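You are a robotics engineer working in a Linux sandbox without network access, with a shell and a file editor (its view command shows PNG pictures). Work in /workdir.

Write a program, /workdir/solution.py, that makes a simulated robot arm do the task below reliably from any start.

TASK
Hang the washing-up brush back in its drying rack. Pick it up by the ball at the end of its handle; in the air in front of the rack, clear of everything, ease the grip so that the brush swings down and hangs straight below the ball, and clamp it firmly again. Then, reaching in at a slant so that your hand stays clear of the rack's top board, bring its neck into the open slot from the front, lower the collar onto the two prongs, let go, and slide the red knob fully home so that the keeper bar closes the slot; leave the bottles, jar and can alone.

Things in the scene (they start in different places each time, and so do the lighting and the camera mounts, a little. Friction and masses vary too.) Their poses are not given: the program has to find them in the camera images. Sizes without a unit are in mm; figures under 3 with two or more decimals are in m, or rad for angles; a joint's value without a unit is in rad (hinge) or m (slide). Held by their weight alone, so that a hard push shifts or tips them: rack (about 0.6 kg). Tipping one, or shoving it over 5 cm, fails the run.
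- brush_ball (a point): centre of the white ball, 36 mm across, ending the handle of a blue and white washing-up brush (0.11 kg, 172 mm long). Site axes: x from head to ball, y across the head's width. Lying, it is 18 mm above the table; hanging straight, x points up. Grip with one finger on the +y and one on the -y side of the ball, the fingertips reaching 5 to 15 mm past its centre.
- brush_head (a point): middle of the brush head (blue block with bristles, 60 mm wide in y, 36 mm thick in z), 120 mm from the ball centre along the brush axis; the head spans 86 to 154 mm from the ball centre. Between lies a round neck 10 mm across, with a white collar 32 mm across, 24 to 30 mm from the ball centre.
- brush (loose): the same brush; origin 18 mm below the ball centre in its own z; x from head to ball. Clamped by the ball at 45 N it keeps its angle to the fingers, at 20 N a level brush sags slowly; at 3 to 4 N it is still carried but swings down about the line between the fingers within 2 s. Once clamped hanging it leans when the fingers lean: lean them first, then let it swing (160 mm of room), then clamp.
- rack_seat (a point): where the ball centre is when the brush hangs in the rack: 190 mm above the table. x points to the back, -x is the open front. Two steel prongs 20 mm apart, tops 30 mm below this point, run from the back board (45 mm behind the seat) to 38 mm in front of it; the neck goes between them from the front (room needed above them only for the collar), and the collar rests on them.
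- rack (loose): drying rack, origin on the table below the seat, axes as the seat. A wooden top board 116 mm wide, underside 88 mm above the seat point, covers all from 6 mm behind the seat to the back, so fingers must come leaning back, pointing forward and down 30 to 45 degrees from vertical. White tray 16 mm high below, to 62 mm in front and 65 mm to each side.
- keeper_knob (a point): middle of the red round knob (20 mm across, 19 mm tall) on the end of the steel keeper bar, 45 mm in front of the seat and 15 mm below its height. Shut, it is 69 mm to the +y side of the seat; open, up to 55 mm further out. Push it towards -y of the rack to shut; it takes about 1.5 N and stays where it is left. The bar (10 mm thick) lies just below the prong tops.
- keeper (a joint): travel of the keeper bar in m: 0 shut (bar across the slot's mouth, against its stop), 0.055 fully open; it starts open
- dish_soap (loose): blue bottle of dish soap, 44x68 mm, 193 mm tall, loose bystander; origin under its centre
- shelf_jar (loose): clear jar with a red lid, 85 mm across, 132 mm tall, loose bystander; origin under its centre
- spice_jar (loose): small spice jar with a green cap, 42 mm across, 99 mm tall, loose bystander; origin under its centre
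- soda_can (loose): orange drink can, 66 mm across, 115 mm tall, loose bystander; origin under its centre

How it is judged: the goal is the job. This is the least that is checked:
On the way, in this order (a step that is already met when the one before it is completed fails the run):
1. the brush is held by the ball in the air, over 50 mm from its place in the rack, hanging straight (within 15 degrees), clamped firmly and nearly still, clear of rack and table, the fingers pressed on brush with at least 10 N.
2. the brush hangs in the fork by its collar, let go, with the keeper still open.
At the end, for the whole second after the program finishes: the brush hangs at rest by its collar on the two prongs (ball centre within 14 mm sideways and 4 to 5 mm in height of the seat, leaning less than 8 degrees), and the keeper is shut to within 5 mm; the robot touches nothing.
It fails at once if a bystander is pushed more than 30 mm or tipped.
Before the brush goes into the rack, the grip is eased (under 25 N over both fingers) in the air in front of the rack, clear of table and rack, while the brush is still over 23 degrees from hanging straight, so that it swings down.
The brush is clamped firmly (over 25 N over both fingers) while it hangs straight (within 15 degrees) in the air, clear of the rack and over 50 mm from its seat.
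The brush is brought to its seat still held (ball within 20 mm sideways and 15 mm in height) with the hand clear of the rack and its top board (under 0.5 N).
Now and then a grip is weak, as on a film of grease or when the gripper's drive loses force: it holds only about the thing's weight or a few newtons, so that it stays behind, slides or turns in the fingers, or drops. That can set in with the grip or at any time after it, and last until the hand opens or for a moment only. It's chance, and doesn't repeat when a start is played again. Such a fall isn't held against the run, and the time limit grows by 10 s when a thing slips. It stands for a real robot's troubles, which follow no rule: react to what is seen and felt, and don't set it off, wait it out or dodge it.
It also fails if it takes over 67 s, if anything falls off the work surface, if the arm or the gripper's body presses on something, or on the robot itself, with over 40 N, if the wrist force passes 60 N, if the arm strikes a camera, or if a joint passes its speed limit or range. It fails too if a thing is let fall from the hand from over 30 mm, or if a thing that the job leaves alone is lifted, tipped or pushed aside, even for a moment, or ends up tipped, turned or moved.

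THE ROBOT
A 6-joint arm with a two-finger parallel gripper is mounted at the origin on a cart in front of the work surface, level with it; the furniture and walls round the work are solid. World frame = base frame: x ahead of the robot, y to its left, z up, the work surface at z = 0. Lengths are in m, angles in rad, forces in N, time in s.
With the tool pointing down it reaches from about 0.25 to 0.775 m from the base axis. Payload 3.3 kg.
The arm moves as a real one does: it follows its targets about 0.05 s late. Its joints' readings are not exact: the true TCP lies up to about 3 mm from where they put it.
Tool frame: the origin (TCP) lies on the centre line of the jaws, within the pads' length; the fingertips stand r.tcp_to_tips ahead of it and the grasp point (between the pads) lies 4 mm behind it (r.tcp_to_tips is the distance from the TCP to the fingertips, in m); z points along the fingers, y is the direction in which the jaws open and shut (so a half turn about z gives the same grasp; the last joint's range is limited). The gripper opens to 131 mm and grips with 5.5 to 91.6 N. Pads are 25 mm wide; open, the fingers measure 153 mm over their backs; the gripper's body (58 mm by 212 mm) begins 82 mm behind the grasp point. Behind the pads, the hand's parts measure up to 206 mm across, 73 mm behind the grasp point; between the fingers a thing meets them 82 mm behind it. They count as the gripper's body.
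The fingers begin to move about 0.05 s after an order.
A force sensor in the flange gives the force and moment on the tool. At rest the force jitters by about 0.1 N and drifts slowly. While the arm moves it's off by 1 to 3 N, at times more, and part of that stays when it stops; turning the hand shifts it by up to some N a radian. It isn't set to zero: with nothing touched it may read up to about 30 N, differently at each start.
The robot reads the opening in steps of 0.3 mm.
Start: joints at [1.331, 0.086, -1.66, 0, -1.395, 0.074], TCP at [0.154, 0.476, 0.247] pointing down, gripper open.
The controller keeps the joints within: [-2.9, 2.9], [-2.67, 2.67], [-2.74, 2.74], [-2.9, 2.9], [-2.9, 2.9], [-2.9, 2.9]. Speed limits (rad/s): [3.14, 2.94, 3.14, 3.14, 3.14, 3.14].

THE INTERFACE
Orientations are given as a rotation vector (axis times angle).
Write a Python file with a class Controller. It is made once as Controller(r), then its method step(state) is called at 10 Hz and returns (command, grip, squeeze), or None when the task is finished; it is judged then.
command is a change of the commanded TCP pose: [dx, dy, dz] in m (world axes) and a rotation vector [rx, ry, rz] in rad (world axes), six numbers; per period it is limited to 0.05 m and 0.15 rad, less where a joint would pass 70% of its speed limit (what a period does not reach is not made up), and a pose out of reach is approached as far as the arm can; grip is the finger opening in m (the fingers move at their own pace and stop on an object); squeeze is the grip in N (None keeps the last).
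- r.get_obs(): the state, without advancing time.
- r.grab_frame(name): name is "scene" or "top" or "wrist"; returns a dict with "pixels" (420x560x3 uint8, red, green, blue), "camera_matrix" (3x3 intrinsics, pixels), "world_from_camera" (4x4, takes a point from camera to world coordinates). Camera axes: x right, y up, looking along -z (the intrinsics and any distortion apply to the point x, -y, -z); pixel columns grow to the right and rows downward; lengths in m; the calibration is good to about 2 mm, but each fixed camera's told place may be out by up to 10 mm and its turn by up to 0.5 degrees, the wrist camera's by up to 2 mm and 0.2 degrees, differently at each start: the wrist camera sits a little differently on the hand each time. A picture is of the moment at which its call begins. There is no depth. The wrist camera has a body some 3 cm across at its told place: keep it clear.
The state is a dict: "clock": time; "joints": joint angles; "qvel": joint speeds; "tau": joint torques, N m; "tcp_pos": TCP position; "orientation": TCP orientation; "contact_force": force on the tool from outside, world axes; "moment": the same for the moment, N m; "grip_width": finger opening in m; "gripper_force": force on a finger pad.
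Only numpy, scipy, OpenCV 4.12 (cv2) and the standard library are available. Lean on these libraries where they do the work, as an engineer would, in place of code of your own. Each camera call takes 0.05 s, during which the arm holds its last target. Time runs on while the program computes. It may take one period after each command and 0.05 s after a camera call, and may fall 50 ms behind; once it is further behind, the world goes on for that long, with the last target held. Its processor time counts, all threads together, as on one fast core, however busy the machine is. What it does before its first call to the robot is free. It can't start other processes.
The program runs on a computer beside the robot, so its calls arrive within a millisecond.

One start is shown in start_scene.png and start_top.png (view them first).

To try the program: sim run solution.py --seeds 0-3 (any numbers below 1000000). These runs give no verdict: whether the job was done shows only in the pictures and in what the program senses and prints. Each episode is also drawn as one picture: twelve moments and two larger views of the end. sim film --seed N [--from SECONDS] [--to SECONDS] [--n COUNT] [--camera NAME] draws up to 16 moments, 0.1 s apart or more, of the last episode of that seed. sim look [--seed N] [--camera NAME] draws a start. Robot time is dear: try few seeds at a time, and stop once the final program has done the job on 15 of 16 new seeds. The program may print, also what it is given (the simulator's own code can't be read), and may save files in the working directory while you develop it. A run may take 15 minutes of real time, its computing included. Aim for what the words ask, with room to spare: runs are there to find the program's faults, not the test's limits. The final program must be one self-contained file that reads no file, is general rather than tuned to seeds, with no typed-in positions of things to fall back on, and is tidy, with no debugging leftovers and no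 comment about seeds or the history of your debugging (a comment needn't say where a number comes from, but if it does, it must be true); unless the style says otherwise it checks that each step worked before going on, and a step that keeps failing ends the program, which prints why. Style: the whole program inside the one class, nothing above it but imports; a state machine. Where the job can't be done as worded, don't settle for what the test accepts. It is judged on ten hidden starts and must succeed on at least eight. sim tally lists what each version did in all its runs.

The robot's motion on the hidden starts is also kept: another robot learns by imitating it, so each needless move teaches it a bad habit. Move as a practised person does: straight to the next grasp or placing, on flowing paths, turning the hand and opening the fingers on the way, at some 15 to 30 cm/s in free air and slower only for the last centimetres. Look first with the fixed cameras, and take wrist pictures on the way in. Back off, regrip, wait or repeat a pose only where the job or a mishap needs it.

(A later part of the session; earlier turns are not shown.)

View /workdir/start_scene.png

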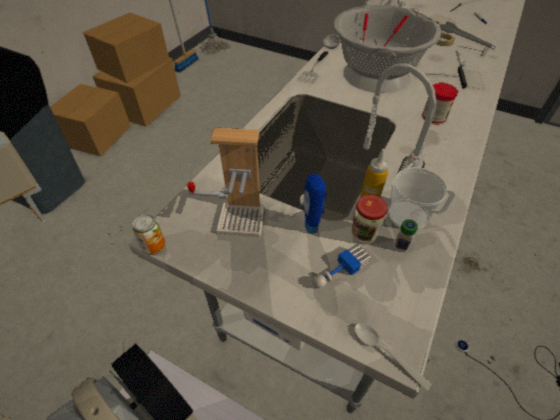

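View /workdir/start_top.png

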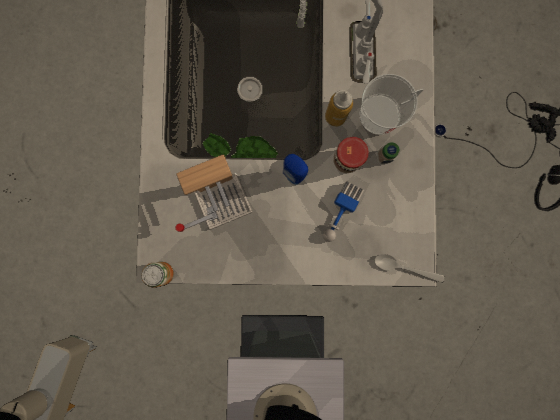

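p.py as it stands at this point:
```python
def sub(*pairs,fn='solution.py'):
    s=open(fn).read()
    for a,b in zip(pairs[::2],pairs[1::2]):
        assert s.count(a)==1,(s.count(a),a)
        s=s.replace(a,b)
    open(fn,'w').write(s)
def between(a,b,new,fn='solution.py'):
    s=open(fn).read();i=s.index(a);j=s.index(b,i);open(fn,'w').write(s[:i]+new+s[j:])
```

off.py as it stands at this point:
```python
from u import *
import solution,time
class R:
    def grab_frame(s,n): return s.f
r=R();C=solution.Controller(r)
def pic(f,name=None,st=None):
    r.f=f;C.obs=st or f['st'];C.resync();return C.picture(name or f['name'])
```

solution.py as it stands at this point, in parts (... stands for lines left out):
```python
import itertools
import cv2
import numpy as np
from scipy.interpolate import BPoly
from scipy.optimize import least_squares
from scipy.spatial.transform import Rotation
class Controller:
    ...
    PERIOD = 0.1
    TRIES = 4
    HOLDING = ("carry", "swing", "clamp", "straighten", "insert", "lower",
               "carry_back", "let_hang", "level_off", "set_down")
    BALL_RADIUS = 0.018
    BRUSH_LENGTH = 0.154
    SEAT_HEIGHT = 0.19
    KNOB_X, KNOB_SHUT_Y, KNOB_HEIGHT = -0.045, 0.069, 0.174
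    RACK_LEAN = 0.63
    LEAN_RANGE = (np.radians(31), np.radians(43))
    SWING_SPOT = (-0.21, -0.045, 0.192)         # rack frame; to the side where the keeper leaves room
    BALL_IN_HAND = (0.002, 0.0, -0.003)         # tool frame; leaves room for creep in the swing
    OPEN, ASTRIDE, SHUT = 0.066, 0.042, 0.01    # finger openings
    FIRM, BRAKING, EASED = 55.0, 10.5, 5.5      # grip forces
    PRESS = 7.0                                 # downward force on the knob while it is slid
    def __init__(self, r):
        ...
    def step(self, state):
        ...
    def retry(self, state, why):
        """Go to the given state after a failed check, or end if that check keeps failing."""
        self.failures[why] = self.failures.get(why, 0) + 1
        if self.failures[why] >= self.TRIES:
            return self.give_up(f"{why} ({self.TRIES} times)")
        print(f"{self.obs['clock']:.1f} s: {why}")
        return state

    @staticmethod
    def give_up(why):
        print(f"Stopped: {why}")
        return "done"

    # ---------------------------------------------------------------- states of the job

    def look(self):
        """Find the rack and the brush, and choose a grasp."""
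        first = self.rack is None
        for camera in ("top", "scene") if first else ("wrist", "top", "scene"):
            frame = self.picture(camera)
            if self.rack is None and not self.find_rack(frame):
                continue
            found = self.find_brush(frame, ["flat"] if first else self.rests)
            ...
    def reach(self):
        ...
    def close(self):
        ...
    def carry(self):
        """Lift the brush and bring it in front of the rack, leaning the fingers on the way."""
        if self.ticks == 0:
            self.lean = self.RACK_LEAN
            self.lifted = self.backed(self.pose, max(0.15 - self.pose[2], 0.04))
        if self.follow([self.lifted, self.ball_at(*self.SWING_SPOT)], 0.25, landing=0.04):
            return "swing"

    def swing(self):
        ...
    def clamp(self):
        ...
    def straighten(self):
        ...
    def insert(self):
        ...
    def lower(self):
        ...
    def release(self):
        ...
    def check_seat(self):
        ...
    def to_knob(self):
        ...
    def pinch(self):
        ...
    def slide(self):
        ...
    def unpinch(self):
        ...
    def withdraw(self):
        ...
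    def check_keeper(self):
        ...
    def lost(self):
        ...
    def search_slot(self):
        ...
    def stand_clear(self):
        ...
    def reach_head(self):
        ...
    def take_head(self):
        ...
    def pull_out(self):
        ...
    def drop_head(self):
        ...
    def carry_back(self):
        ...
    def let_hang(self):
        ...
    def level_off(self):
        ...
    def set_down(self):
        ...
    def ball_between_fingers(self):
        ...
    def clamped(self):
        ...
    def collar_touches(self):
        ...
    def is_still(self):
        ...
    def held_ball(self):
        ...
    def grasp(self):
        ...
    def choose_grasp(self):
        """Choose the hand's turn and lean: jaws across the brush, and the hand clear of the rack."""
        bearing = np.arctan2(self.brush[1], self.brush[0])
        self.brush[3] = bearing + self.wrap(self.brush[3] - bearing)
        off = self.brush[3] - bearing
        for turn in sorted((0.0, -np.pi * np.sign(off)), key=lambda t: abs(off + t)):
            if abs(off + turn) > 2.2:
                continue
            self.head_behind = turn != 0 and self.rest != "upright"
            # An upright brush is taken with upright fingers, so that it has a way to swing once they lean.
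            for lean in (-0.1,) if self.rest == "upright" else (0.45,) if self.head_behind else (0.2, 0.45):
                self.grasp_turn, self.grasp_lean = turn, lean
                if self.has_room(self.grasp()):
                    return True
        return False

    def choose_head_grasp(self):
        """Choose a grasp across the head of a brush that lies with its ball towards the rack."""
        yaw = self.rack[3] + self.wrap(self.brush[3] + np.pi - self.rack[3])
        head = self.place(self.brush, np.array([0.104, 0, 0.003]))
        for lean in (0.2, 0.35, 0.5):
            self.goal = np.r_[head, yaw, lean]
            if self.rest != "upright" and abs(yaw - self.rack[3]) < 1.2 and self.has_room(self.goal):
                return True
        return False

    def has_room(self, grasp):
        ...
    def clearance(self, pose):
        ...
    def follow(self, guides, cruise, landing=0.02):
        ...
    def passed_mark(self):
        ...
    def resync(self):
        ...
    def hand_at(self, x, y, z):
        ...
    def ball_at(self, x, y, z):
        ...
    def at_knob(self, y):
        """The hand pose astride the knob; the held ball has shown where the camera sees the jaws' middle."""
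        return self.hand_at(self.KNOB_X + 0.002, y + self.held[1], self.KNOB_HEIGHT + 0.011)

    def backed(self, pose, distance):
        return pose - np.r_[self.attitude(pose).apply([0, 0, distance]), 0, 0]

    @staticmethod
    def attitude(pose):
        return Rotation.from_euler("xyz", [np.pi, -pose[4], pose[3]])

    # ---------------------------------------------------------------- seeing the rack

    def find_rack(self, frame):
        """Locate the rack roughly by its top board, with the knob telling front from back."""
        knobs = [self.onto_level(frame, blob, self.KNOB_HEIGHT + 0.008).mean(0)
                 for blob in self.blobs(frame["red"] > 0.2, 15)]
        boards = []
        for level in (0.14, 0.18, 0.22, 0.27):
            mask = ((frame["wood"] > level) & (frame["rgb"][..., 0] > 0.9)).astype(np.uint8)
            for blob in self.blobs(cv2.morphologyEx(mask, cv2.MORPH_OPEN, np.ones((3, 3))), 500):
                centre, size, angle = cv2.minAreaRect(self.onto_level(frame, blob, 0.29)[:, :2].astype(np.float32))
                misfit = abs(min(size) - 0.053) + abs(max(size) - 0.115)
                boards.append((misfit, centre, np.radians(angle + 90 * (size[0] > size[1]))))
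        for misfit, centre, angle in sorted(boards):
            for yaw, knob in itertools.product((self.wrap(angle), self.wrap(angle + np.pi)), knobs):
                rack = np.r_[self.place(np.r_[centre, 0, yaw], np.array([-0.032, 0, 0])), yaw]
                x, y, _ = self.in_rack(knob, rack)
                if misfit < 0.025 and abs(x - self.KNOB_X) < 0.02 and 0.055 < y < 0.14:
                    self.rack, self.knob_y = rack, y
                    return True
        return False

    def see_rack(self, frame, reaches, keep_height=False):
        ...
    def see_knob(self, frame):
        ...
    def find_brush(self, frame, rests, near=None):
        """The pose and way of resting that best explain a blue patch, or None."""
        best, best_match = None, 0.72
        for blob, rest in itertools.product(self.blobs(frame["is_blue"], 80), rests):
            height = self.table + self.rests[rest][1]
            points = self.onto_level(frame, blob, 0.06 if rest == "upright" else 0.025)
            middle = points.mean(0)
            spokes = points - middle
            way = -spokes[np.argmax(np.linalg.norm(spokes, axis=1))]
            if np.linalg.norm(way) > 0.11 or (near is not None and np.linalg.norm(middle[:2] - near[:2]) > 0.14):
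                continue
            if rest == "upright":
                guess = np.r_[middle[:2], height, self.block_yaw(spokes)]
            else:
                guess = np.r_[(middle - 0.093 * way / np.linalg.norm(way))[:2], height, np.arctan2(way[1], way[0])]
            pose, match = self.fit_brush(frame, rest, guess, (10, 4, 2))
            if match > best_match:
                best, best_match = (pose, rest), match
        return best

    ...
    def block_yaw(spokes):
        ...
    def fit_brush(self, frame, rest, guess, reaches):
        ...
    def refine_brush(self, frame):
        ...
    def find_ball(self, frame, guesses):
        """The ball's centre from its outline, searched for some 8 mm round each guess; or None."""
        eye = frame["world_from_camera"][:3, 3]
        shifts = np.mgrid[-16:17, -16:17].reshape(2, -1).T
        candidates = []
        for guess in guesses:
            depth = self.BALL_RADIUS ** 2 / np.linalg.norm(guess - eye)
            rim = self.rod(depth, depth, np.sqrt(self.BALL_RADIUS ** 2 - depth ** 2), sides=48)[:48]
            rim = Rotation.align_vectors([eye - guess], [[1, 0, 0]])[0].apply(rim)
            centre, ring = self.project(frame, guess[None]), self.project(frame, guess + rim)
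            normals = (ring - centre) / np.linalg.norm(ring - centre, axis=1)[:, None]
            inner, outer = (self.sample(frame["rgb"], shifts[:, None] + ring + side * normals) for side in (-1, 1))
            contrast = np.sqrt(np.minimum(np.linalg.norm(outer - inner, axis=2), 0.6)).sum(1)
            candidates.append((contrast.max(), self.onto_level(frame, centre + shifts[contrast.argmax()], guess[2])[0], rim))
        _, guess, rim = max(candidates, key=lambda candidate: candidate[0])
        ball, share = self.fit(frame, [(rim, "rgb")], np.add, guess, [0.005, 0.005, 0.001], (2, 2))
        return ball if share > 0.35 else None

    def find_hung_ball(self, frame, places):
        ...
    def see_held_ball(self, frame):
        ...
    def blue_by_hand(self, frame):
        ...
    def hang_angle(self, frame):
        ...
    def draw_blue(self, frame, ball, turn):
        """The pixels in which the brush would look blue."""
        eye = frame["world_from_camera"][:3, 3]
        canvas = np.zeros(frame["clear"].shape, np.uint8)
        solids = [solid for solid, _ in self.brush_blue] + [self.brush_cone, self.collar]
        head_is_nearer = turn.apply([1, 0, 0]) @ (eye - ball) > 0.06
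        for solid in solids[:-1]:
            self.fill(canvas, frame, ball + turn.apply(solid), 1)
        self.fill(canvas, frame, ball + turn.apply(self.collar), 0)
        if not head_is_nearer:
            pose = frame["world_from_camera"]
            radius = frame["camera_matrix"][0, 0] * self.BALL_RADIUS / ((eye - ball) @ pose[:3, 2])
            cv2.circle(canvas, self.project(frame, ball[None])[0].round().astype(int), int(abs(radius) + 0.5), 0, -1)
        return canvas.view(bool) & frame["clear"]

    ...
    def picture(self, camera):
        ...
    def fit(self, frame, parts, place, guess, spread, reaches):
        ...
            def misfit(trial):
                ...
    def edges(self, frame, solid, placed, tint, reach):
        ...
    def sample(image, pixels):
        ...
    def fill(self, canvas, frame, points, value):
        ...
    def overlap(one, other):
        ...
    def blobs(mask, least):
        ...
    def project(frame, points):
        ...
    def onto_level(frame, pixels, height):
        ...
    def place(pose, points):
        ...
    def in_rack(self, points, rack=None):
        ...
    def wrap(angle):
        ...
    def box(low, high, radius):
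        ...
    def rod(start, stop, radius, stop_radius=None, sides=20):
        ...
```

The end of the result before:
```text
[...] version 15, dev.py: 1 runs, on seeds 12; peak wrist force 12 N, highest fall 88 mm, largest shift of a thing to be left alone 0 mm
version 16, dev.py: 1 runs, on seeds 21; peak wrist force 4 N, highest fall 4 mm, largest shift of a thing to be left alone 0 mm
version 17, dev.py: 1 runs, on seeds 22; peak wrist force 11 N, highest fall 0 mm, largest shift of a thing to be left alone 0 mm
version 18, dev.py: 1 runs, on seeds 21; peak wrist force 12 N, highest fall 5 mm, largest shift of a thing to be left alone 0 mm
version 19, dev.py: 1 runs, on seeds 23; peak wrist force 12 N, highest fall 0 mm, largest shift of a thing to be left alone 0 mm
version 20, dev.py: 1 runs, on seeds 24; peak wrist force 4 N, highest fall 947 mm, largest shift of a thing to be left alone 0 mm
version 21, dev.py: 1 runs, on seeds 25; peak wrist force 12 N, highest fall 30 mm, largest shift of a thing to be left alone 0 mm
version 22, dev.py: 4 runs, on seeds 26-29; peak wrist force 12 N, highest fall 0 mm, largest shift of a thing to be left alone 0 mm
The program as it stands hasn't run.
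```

```bash
cd /workdir && cp solution.py solution_before_tidy.py && python3 - <<'E'
from p import *
sub('''            candidates.append((contrast.max(), self.onto_level(frame, centre + shifts[contrast.argmax()], guess[2])[0], rim))
''','''            ball = self.onto_level(frame, centre + shifts[contrast.argmax()], guess[2])[0]
            candidates.append((contrast.max(), ball, rim))
''',
'''        solids = [solid for solid, _ in self.brush_blue] + [self.brush_cone, self.collar]
        head_is_nearer = turn.apply([1, 0, 0]) @ (eye - ball) > 0.06
        for solid in solids[:-1]:
''','''        head_is_nearer = turn.apply([1, 0, 0]) @ (eye - ball) > 0.06
        for solid in [solid for solid, _ in self.brush_blue] + [self.brush_cone]:
''',
'''        head = self.place(self.brush, np.array([0.104, 0, 0.003]))
        for lean in (0.2, 0.35, 0.5):
            self.goal = np.r_[head, yaw, lean]
            if self.rest != "upright" and abs(yaw - self.rack[3]) < 1.2 and self.has_room(self.goal):
''','''        if self.rest == "upright" or abs(yaw - self.rack[3]) >= 1.2:
            return False
        head = self.place(self.brush, np.array([0.104, 0, 0.003]))
        for lean in (0.2, 0.35, 0.5):
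            self.goal = np.r_[head, yaw, lean]
            if self.has_room(self.goal):
''',
'''            # An upright brush is taken with upright fingers, so that it has a way to swing once they lean.
            for lean in (-0.1,) if self.rest == "upright" else (0.45,) if self.head_behind else (0.2, 0.45):
''','''            if self.rest == "upright":
                leans = [-0.1]      # upright fingers leave it a way to swing once they lean
            else:
                leans = [0.45] if self.head_behind else [0.2, 0.45]
            for lean in leans:
''',
'''                centre, size, angle = cv2.minAreaRect(self.onto_level(frame, blob, 0.29)[:, :2].astype(np.float32))
                misfit = abs(min(size) - 0.053) + abs(max(size) - 0.115)
                boards.append((misfit, centre, np.radians(angle + 90 * (size[0] > size[1]))))
''','''                centre, size, angle = self.rectangle(self.onto_level(frame, blob, 0.29))
                boards.append((abs(min(size) - 0.053) + abs(max(size) - 0.115), centre, angle))
''',
'self.block_yaw(spokes)]','self.rectangle(spokes)[2]]',
'''    @staticmethod
    def block_yaw(spokes):
        _, size, angle = cv2.minAreaRect(spokes[:, :2].astype(np.float32))
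        return np.radians(angle + 90 * (size[0] > size[1]))

''','',
'''    @staticmethod
    def wrap(angle):
''','''    @staticmethod
    def rectangle(points):
        """The least rectangle round points seen from above: centre, size and the yaw of its short side."""
        centre, size, angle = cv2.minAreaRect(points[:, :2].astype(np.float32))
        return centre, size, np.radians(angle + 90 * (size[0] > size[1]))

    @staticmethod
    def wrap(angle):
''')
s=open('solution.py').read().replace('self.lifted','self.via')
open('solution.py','w').write(s)
E
awk 'length>120{print FILENAME": "FNR": "length}' solution.py; python3 -m pyflakes solution.py 2>&1 | head; python3 -c "import solution"; diff solution_before_tidy.py solution.py | grep -c '^[<>]'; sim run solution.py --seeds 100-103
```

```text
55
seed 100: ran (17.75 s)
  peaks (forces smoothed over 0.04 s; joint_speed as a share of its limit): {'wrist_N': 9.99, 'joint_speed': 0.27}
  printed:
    The brush hangs in the rack and the keeper is shut.
seed 101: ran (17.65 s)
  peaks (forces smoothed over 0.04 s; joint_speed as a share of its limit): {'wrist_N': 12.09, 'joint_speed': 0.26}
  printed:
    The brush hangs in the rack and the keeper is shut.
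seed 102: ran (17.15 s)
  peaks (forces smoothed over 0.04 s; joint_speed as a share of its limit): {'wrist_N': 11.04, 'joint_speed': 0.28}
  printed:
    The brush hangs in the rack and the keeper is shut.
seed 103: ran (17.65 s)
  peaks (forces smoothed over 0.04 s; joint_speed as a share of its limit): {'wrist_N': 8.54, 'joint_speed': 0.3}
  printed:
    The brush hangs in the rack and the keeper is shut.
seed 100 drawn, picture: /workdir/pics/film_60_100.png
seed 101 drawn, picture: /workdir/pics/film_60_101.png
seed 102 drawn, picture: /workdir/pics/film_60_102.png
seed 103 drawn, picture: /workdir/pics/film_60_103.png
4 run
```

View /workdir/pics/film_60_100.png

View /workdir/pics/film_60_101.png

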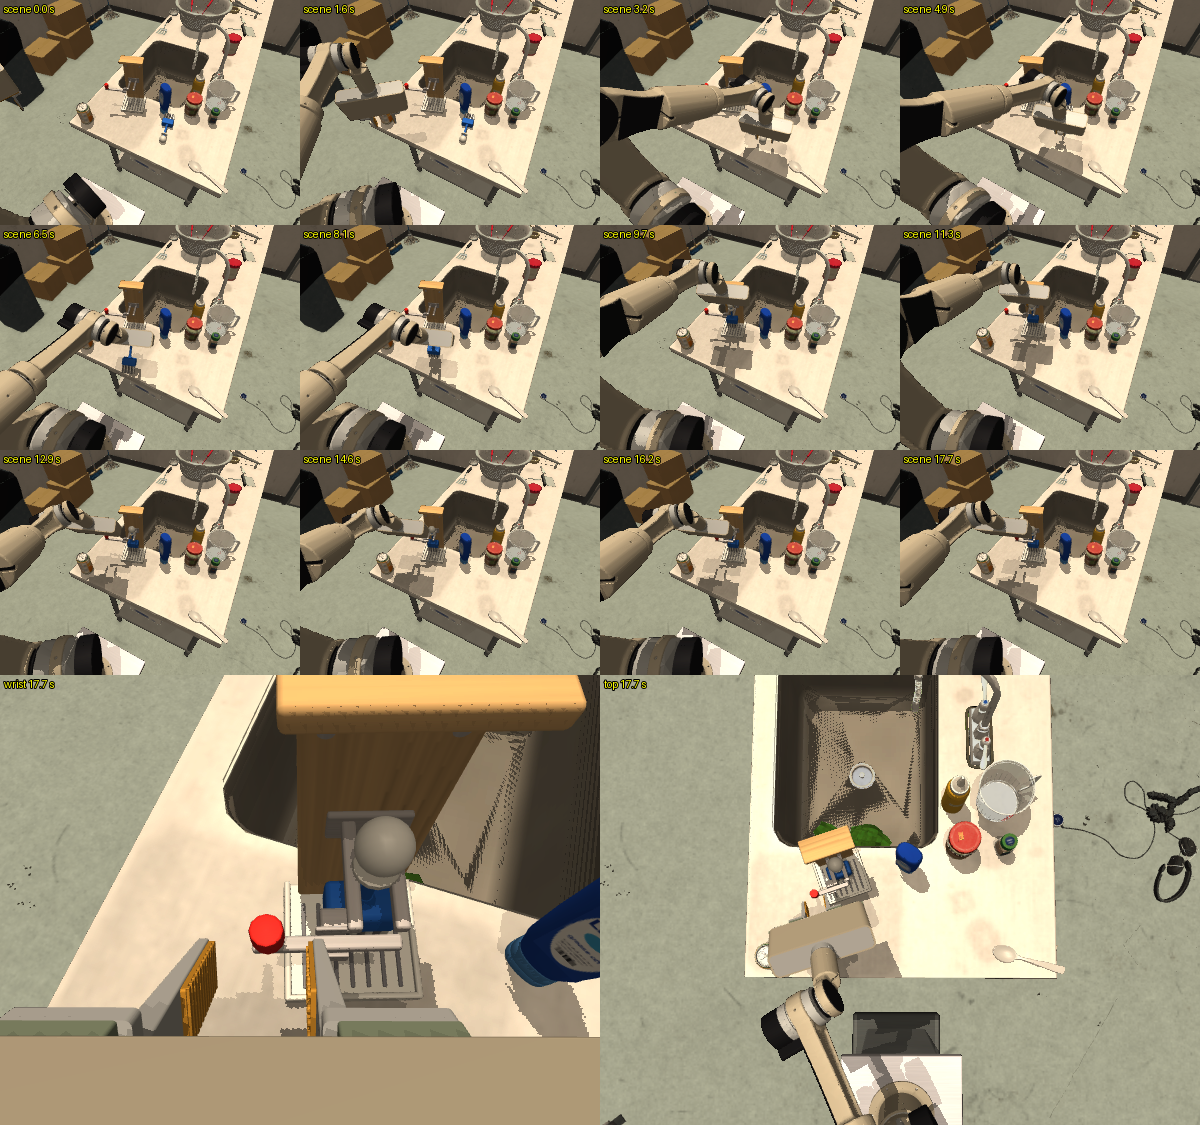

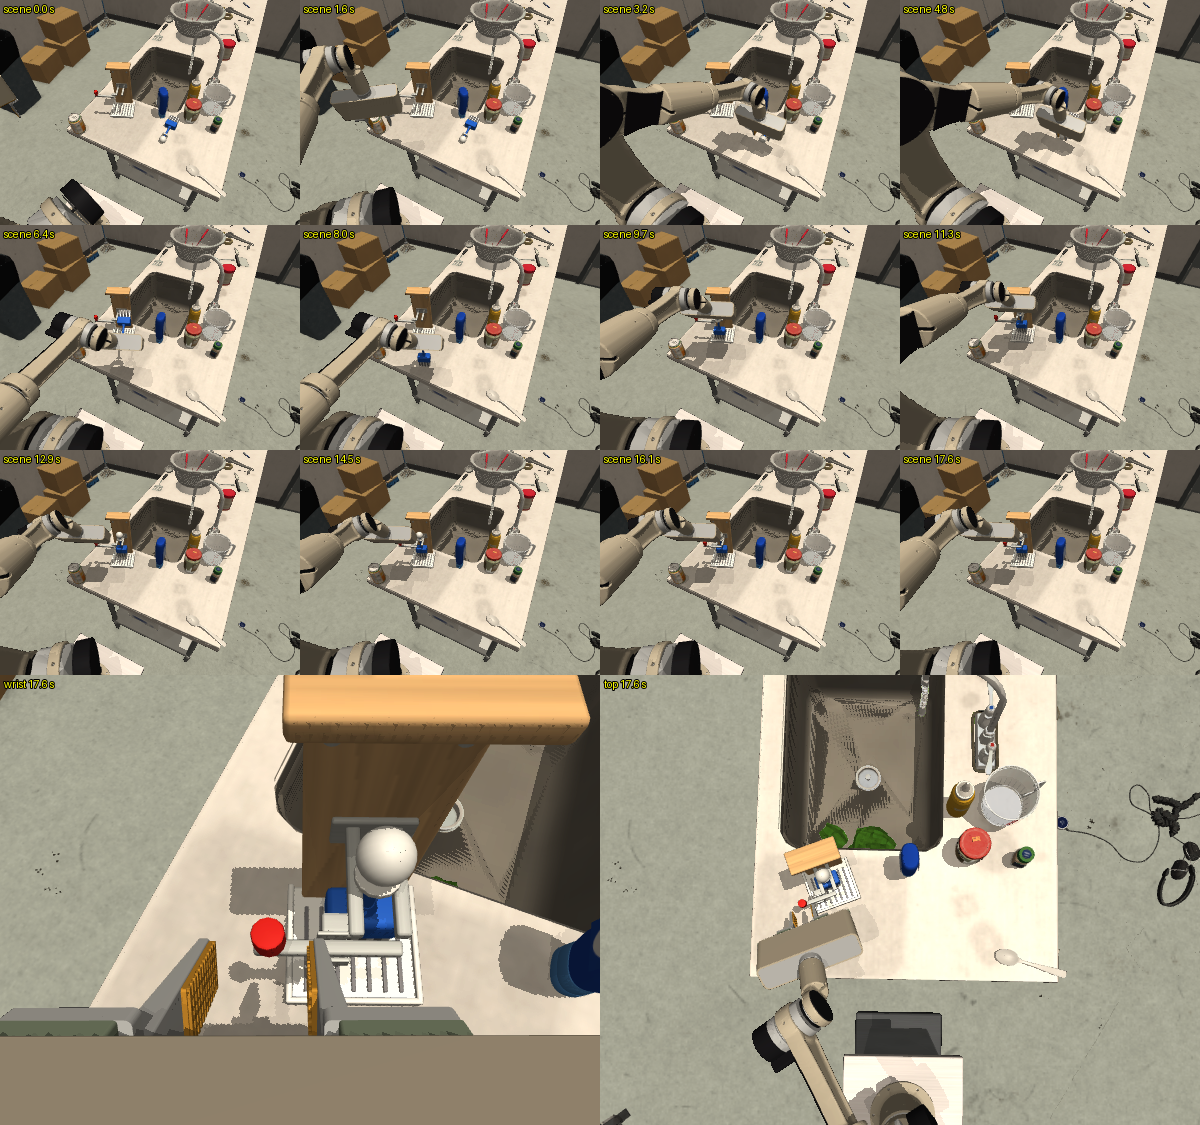

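```bash
cd /workdir && sim run solution.py --seeds 104-109 | grep -v 'printed:'
```

```text
seed 104: ran (17.45 s)
  peaks (forces smoothed over 0.04 s; joint_speed as a share of its limit): {'wrist_N': 11.22, 'joint_speed': 0.26}
    The brush hangs in the rack and the keeper is shut.
seed 105: ran (17.45 s)
  peaks (forces smoothed over 0.04 s; joint_speed as a share of its limit): {'wrist_N': 11.98, 'joint_speed': 0.31}
    The brush hangs in the rack and the keeper is shut.
seed 106: ran (19.0 s)
  peaks (forces smoothed over 0.04 s; joint_speed as a share of its limit): {'wrist_N': 10.23, 'joint_speed': 0.37}
    The brush hangs in the rack and the keeper is shut.
seed 107: ran (18.45 s)
  peaks (forces smoothed over 0.04 s; joint_speed as a share of its limit): {'wrist_N': 11.13, 'joint_speed': 0.42}
    The brush hangs in the rack and the keeper is shut.
seed 108: ran (17.7 s)
  peaks (forces smoothed over 0.04 s; joint_speed as a share of its limit): {'wrist_N': 11.72, 'joint_speed': 0.28}
    The brush hangs in the rack and the keeper is shut.
seed 109: ran (20.85 s)
  peaks (forces smoothed over 0.04 s; joint_speed as a share of its limit): {'wrist_N': 11.37, 'joint_speed': 0.3}
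    4.8 s: the brush slipped out of the fingers
    The brush hangs in the rack and the keeper is shut.
seed 104 drawn, picture: /workdir/pics/film_66_104.png
seed 105 drawn, picture: /workdir/pics/film_66_105.png
seed 106 drawn, picture: /workdir/pics/film_66_106.png
seed 107 drawn, picture: /workdir/pics/film_66_107.png
seed 108 drawn, picture: /workdir/pics/film_66_108.png
seed 109 drawn, picture: /workdir/pics/film_66_109.png
6 run
```

View /workdir/pics/film_66_109.png

```bash
cd /workdir && sim run solution.py --seeds 110-115 | grep -v 'printed:'; sim tally | tail -3
```

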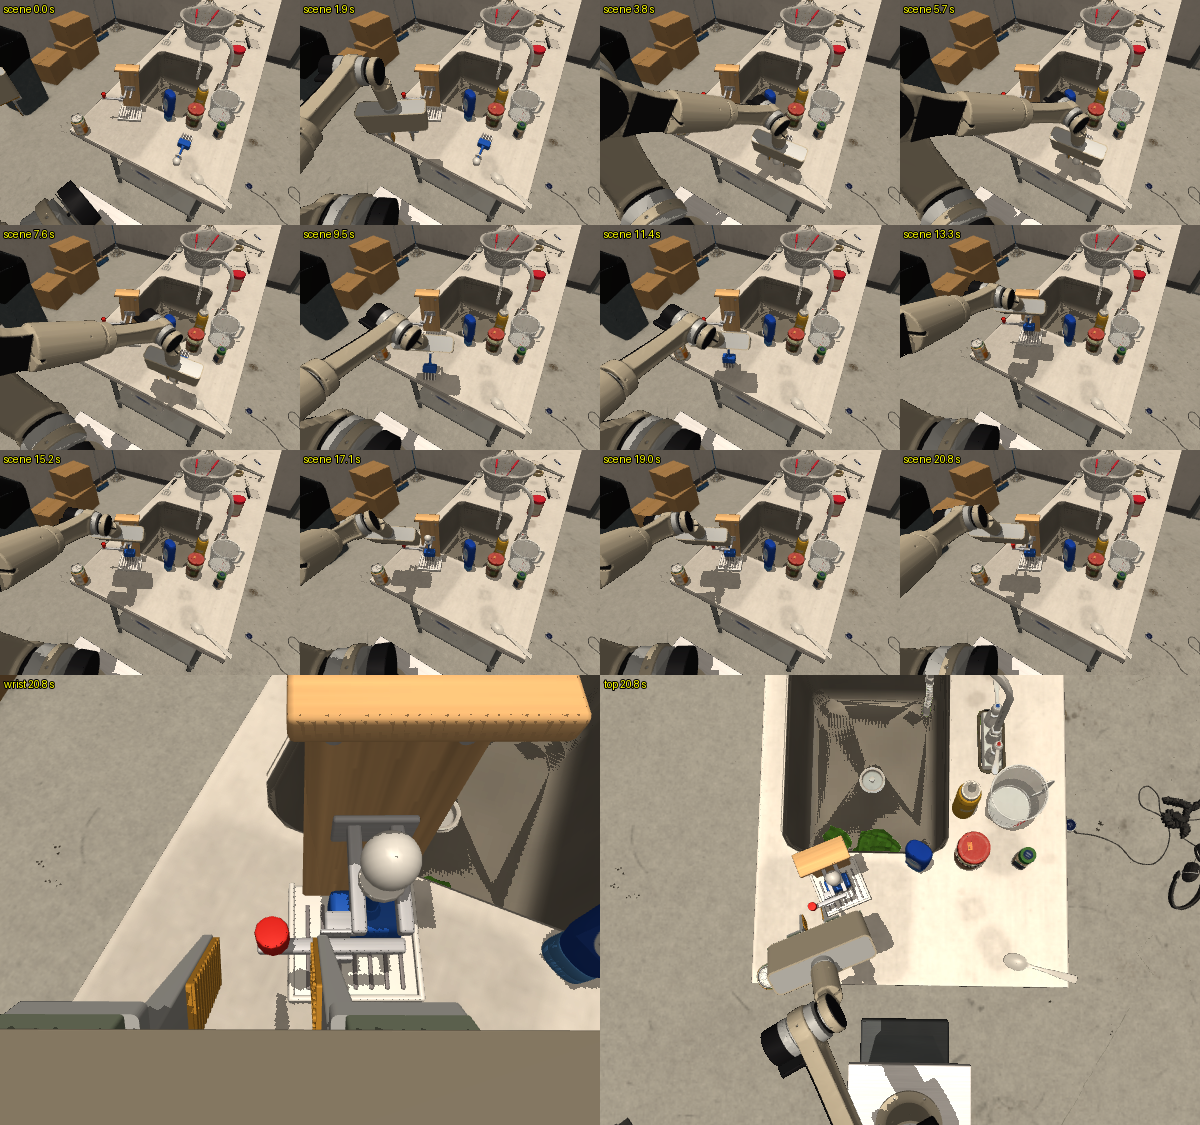

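```text
seed 110: ran (18.3 s)
  peaks (forces smoothed over 0.04 s; joint_speed as a share of its limit): {'wrist_N': 11.15, 'joint_speed': 0.32}
    The brush hangs in the rack and the keeper is shut.
seed 111: ran (17.95 s)
  peaks (forces smoothed over 0.04 s; joint_speed as a share of its limit): {'wrist_N': 10.23, 'joint_speed': 0.5}
    The brush hangs in the rack and the keeper is shut.
seed 112: ran (21.15 s)
  peaks (forces smoothed over 0.04 s; joint_speed as a share of its limit): {'wrist_N': 11.05, 'joint_speed': 0.27}
    16.4 s: the keeper is not fully home
    The brush hangs in the rack and the keeper is shut.
seed 113: ran (18.2 s)
  peaks (forces smoothed over 0.04 s; joint_speed as a share of its limit): {'wrist_N': 11.49, 'joint_speed': 0.32}
    The brush hangs in the rack and the keeper is shut.
seed 114: ran (17.75 s)
  peaks (forces smoothed over 0.04 s; joint_speed as a share of its limit): {'wrist_N': 9.94, 'joint_speed': 0.3}
    The brush hangs in the rack and the keeper is shut.
seed 115: ran (18.05 s)
  peaks (forces smoothed over 0.04 s; joint_speed as a share of its limit): {'wrist_N': 10.03, 'joint_speed': 0.45}
    The brush hangs in the rack and the keeper is shut.
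seed 110 drawn, picture: /workdir/pics/film_72_110.png
seed 111 drawn, picture: /workdir/pics/film_72_111.png
seed 112 drawn, picture: /workdir/pics/film_72_112.png
seed 113 drawn, picture: /workdir/pics/film_72_113.png
seed 114 drawn, picture: /workdir/pics/film_72_114.png
seed 115 drawn, picture: /workdir/pics/film_72_115.png
6 run
version 21, dev.py: 1 runs, on seeds 25; peak wrist force 12 N, highest fall 30 mm, largest shift of a thing to be left alone 0 mm
version 22, dev.py: 4 runs, on seeds 26-29; peak wrist force 12 N, highest fall 0 mm, largest shift of a thing to be left alone 0 mm
version 23, solution.py as it stands: 16 runs, on seeds 100-115; peak wrist force 12 N, highest fall 0 mm, largest shift of a thing to be left alone 33 mm
```

```bash
cd /workdir && ls pics | tail -30; python3 - <<'E'
import cv2,glob,numpy as np
rows=[]
for s in range(100,116):
    f=sorted(glob.glob(f'pics/film_*_{s}.png'))[-1]
    im=cv2.imread(f)
    a=im[0:225,0:300]; b=im[450:675,900:1200]
    a=a[50:200,50:260];b=b[50:200,50:260]
    d=cv2.absdiff(a,b)
    t=np.hstack([a,b,d]); cv2.putText(t,str(s),(2,14),0,.5,(0,255,255),1)
    rows.append(t)
cv2.imwrite('cmp.png',np.vstack([np.hstack(rows[i:i+2]) for i in range(0,16,2)]))
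E
```

View /workdir/cmp.png

```text
film_52_25.png
film_56_26.png
film_56_27.png
film_56_28.png
film_56_29.png
film_60_100.png
film_60_101.png
film_60_102.png
film_60_103.png
film_66_104.png
film_66_105.png
film_66_106.png
film_66_107.png
film_66_108.png
film_66_109.png
film_72_110.png
film_72_111.png
film_72_112.png
film_72_113.png
film_72_114.png
film_72_115.png
look_1.png
look_2.png
look_3.png
m_scene.png
m_top.png
part_0_22.png
part_1_27.png
w.png
z.png
```

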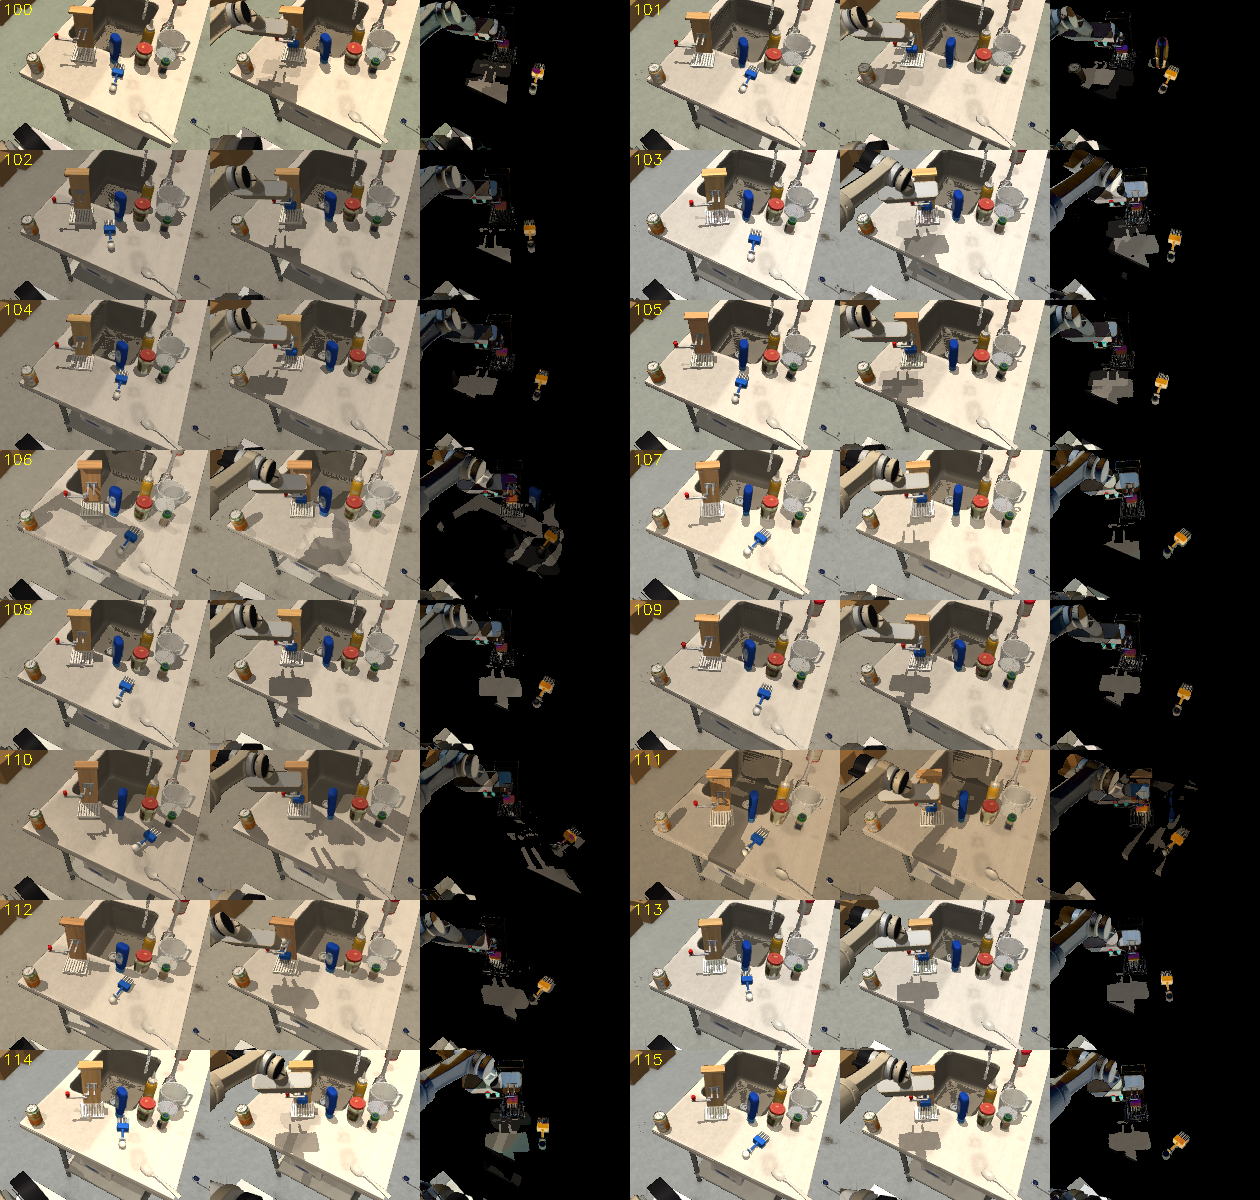

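```bash
cd /workdir && sim film --seed 101 --from 3.6 --to 6.6 --n 16 --camera top; sim film --seed 101 --from 4.4 --to 6.6 --n 12 --camera wrist
```

```text
picture: /workdir/pics/part_2_101.png
picture: /workdir/pics/part_3_101.png
```

View /workdir/pics/part_2_101.png

View /workdir/pics/part_3_101.png

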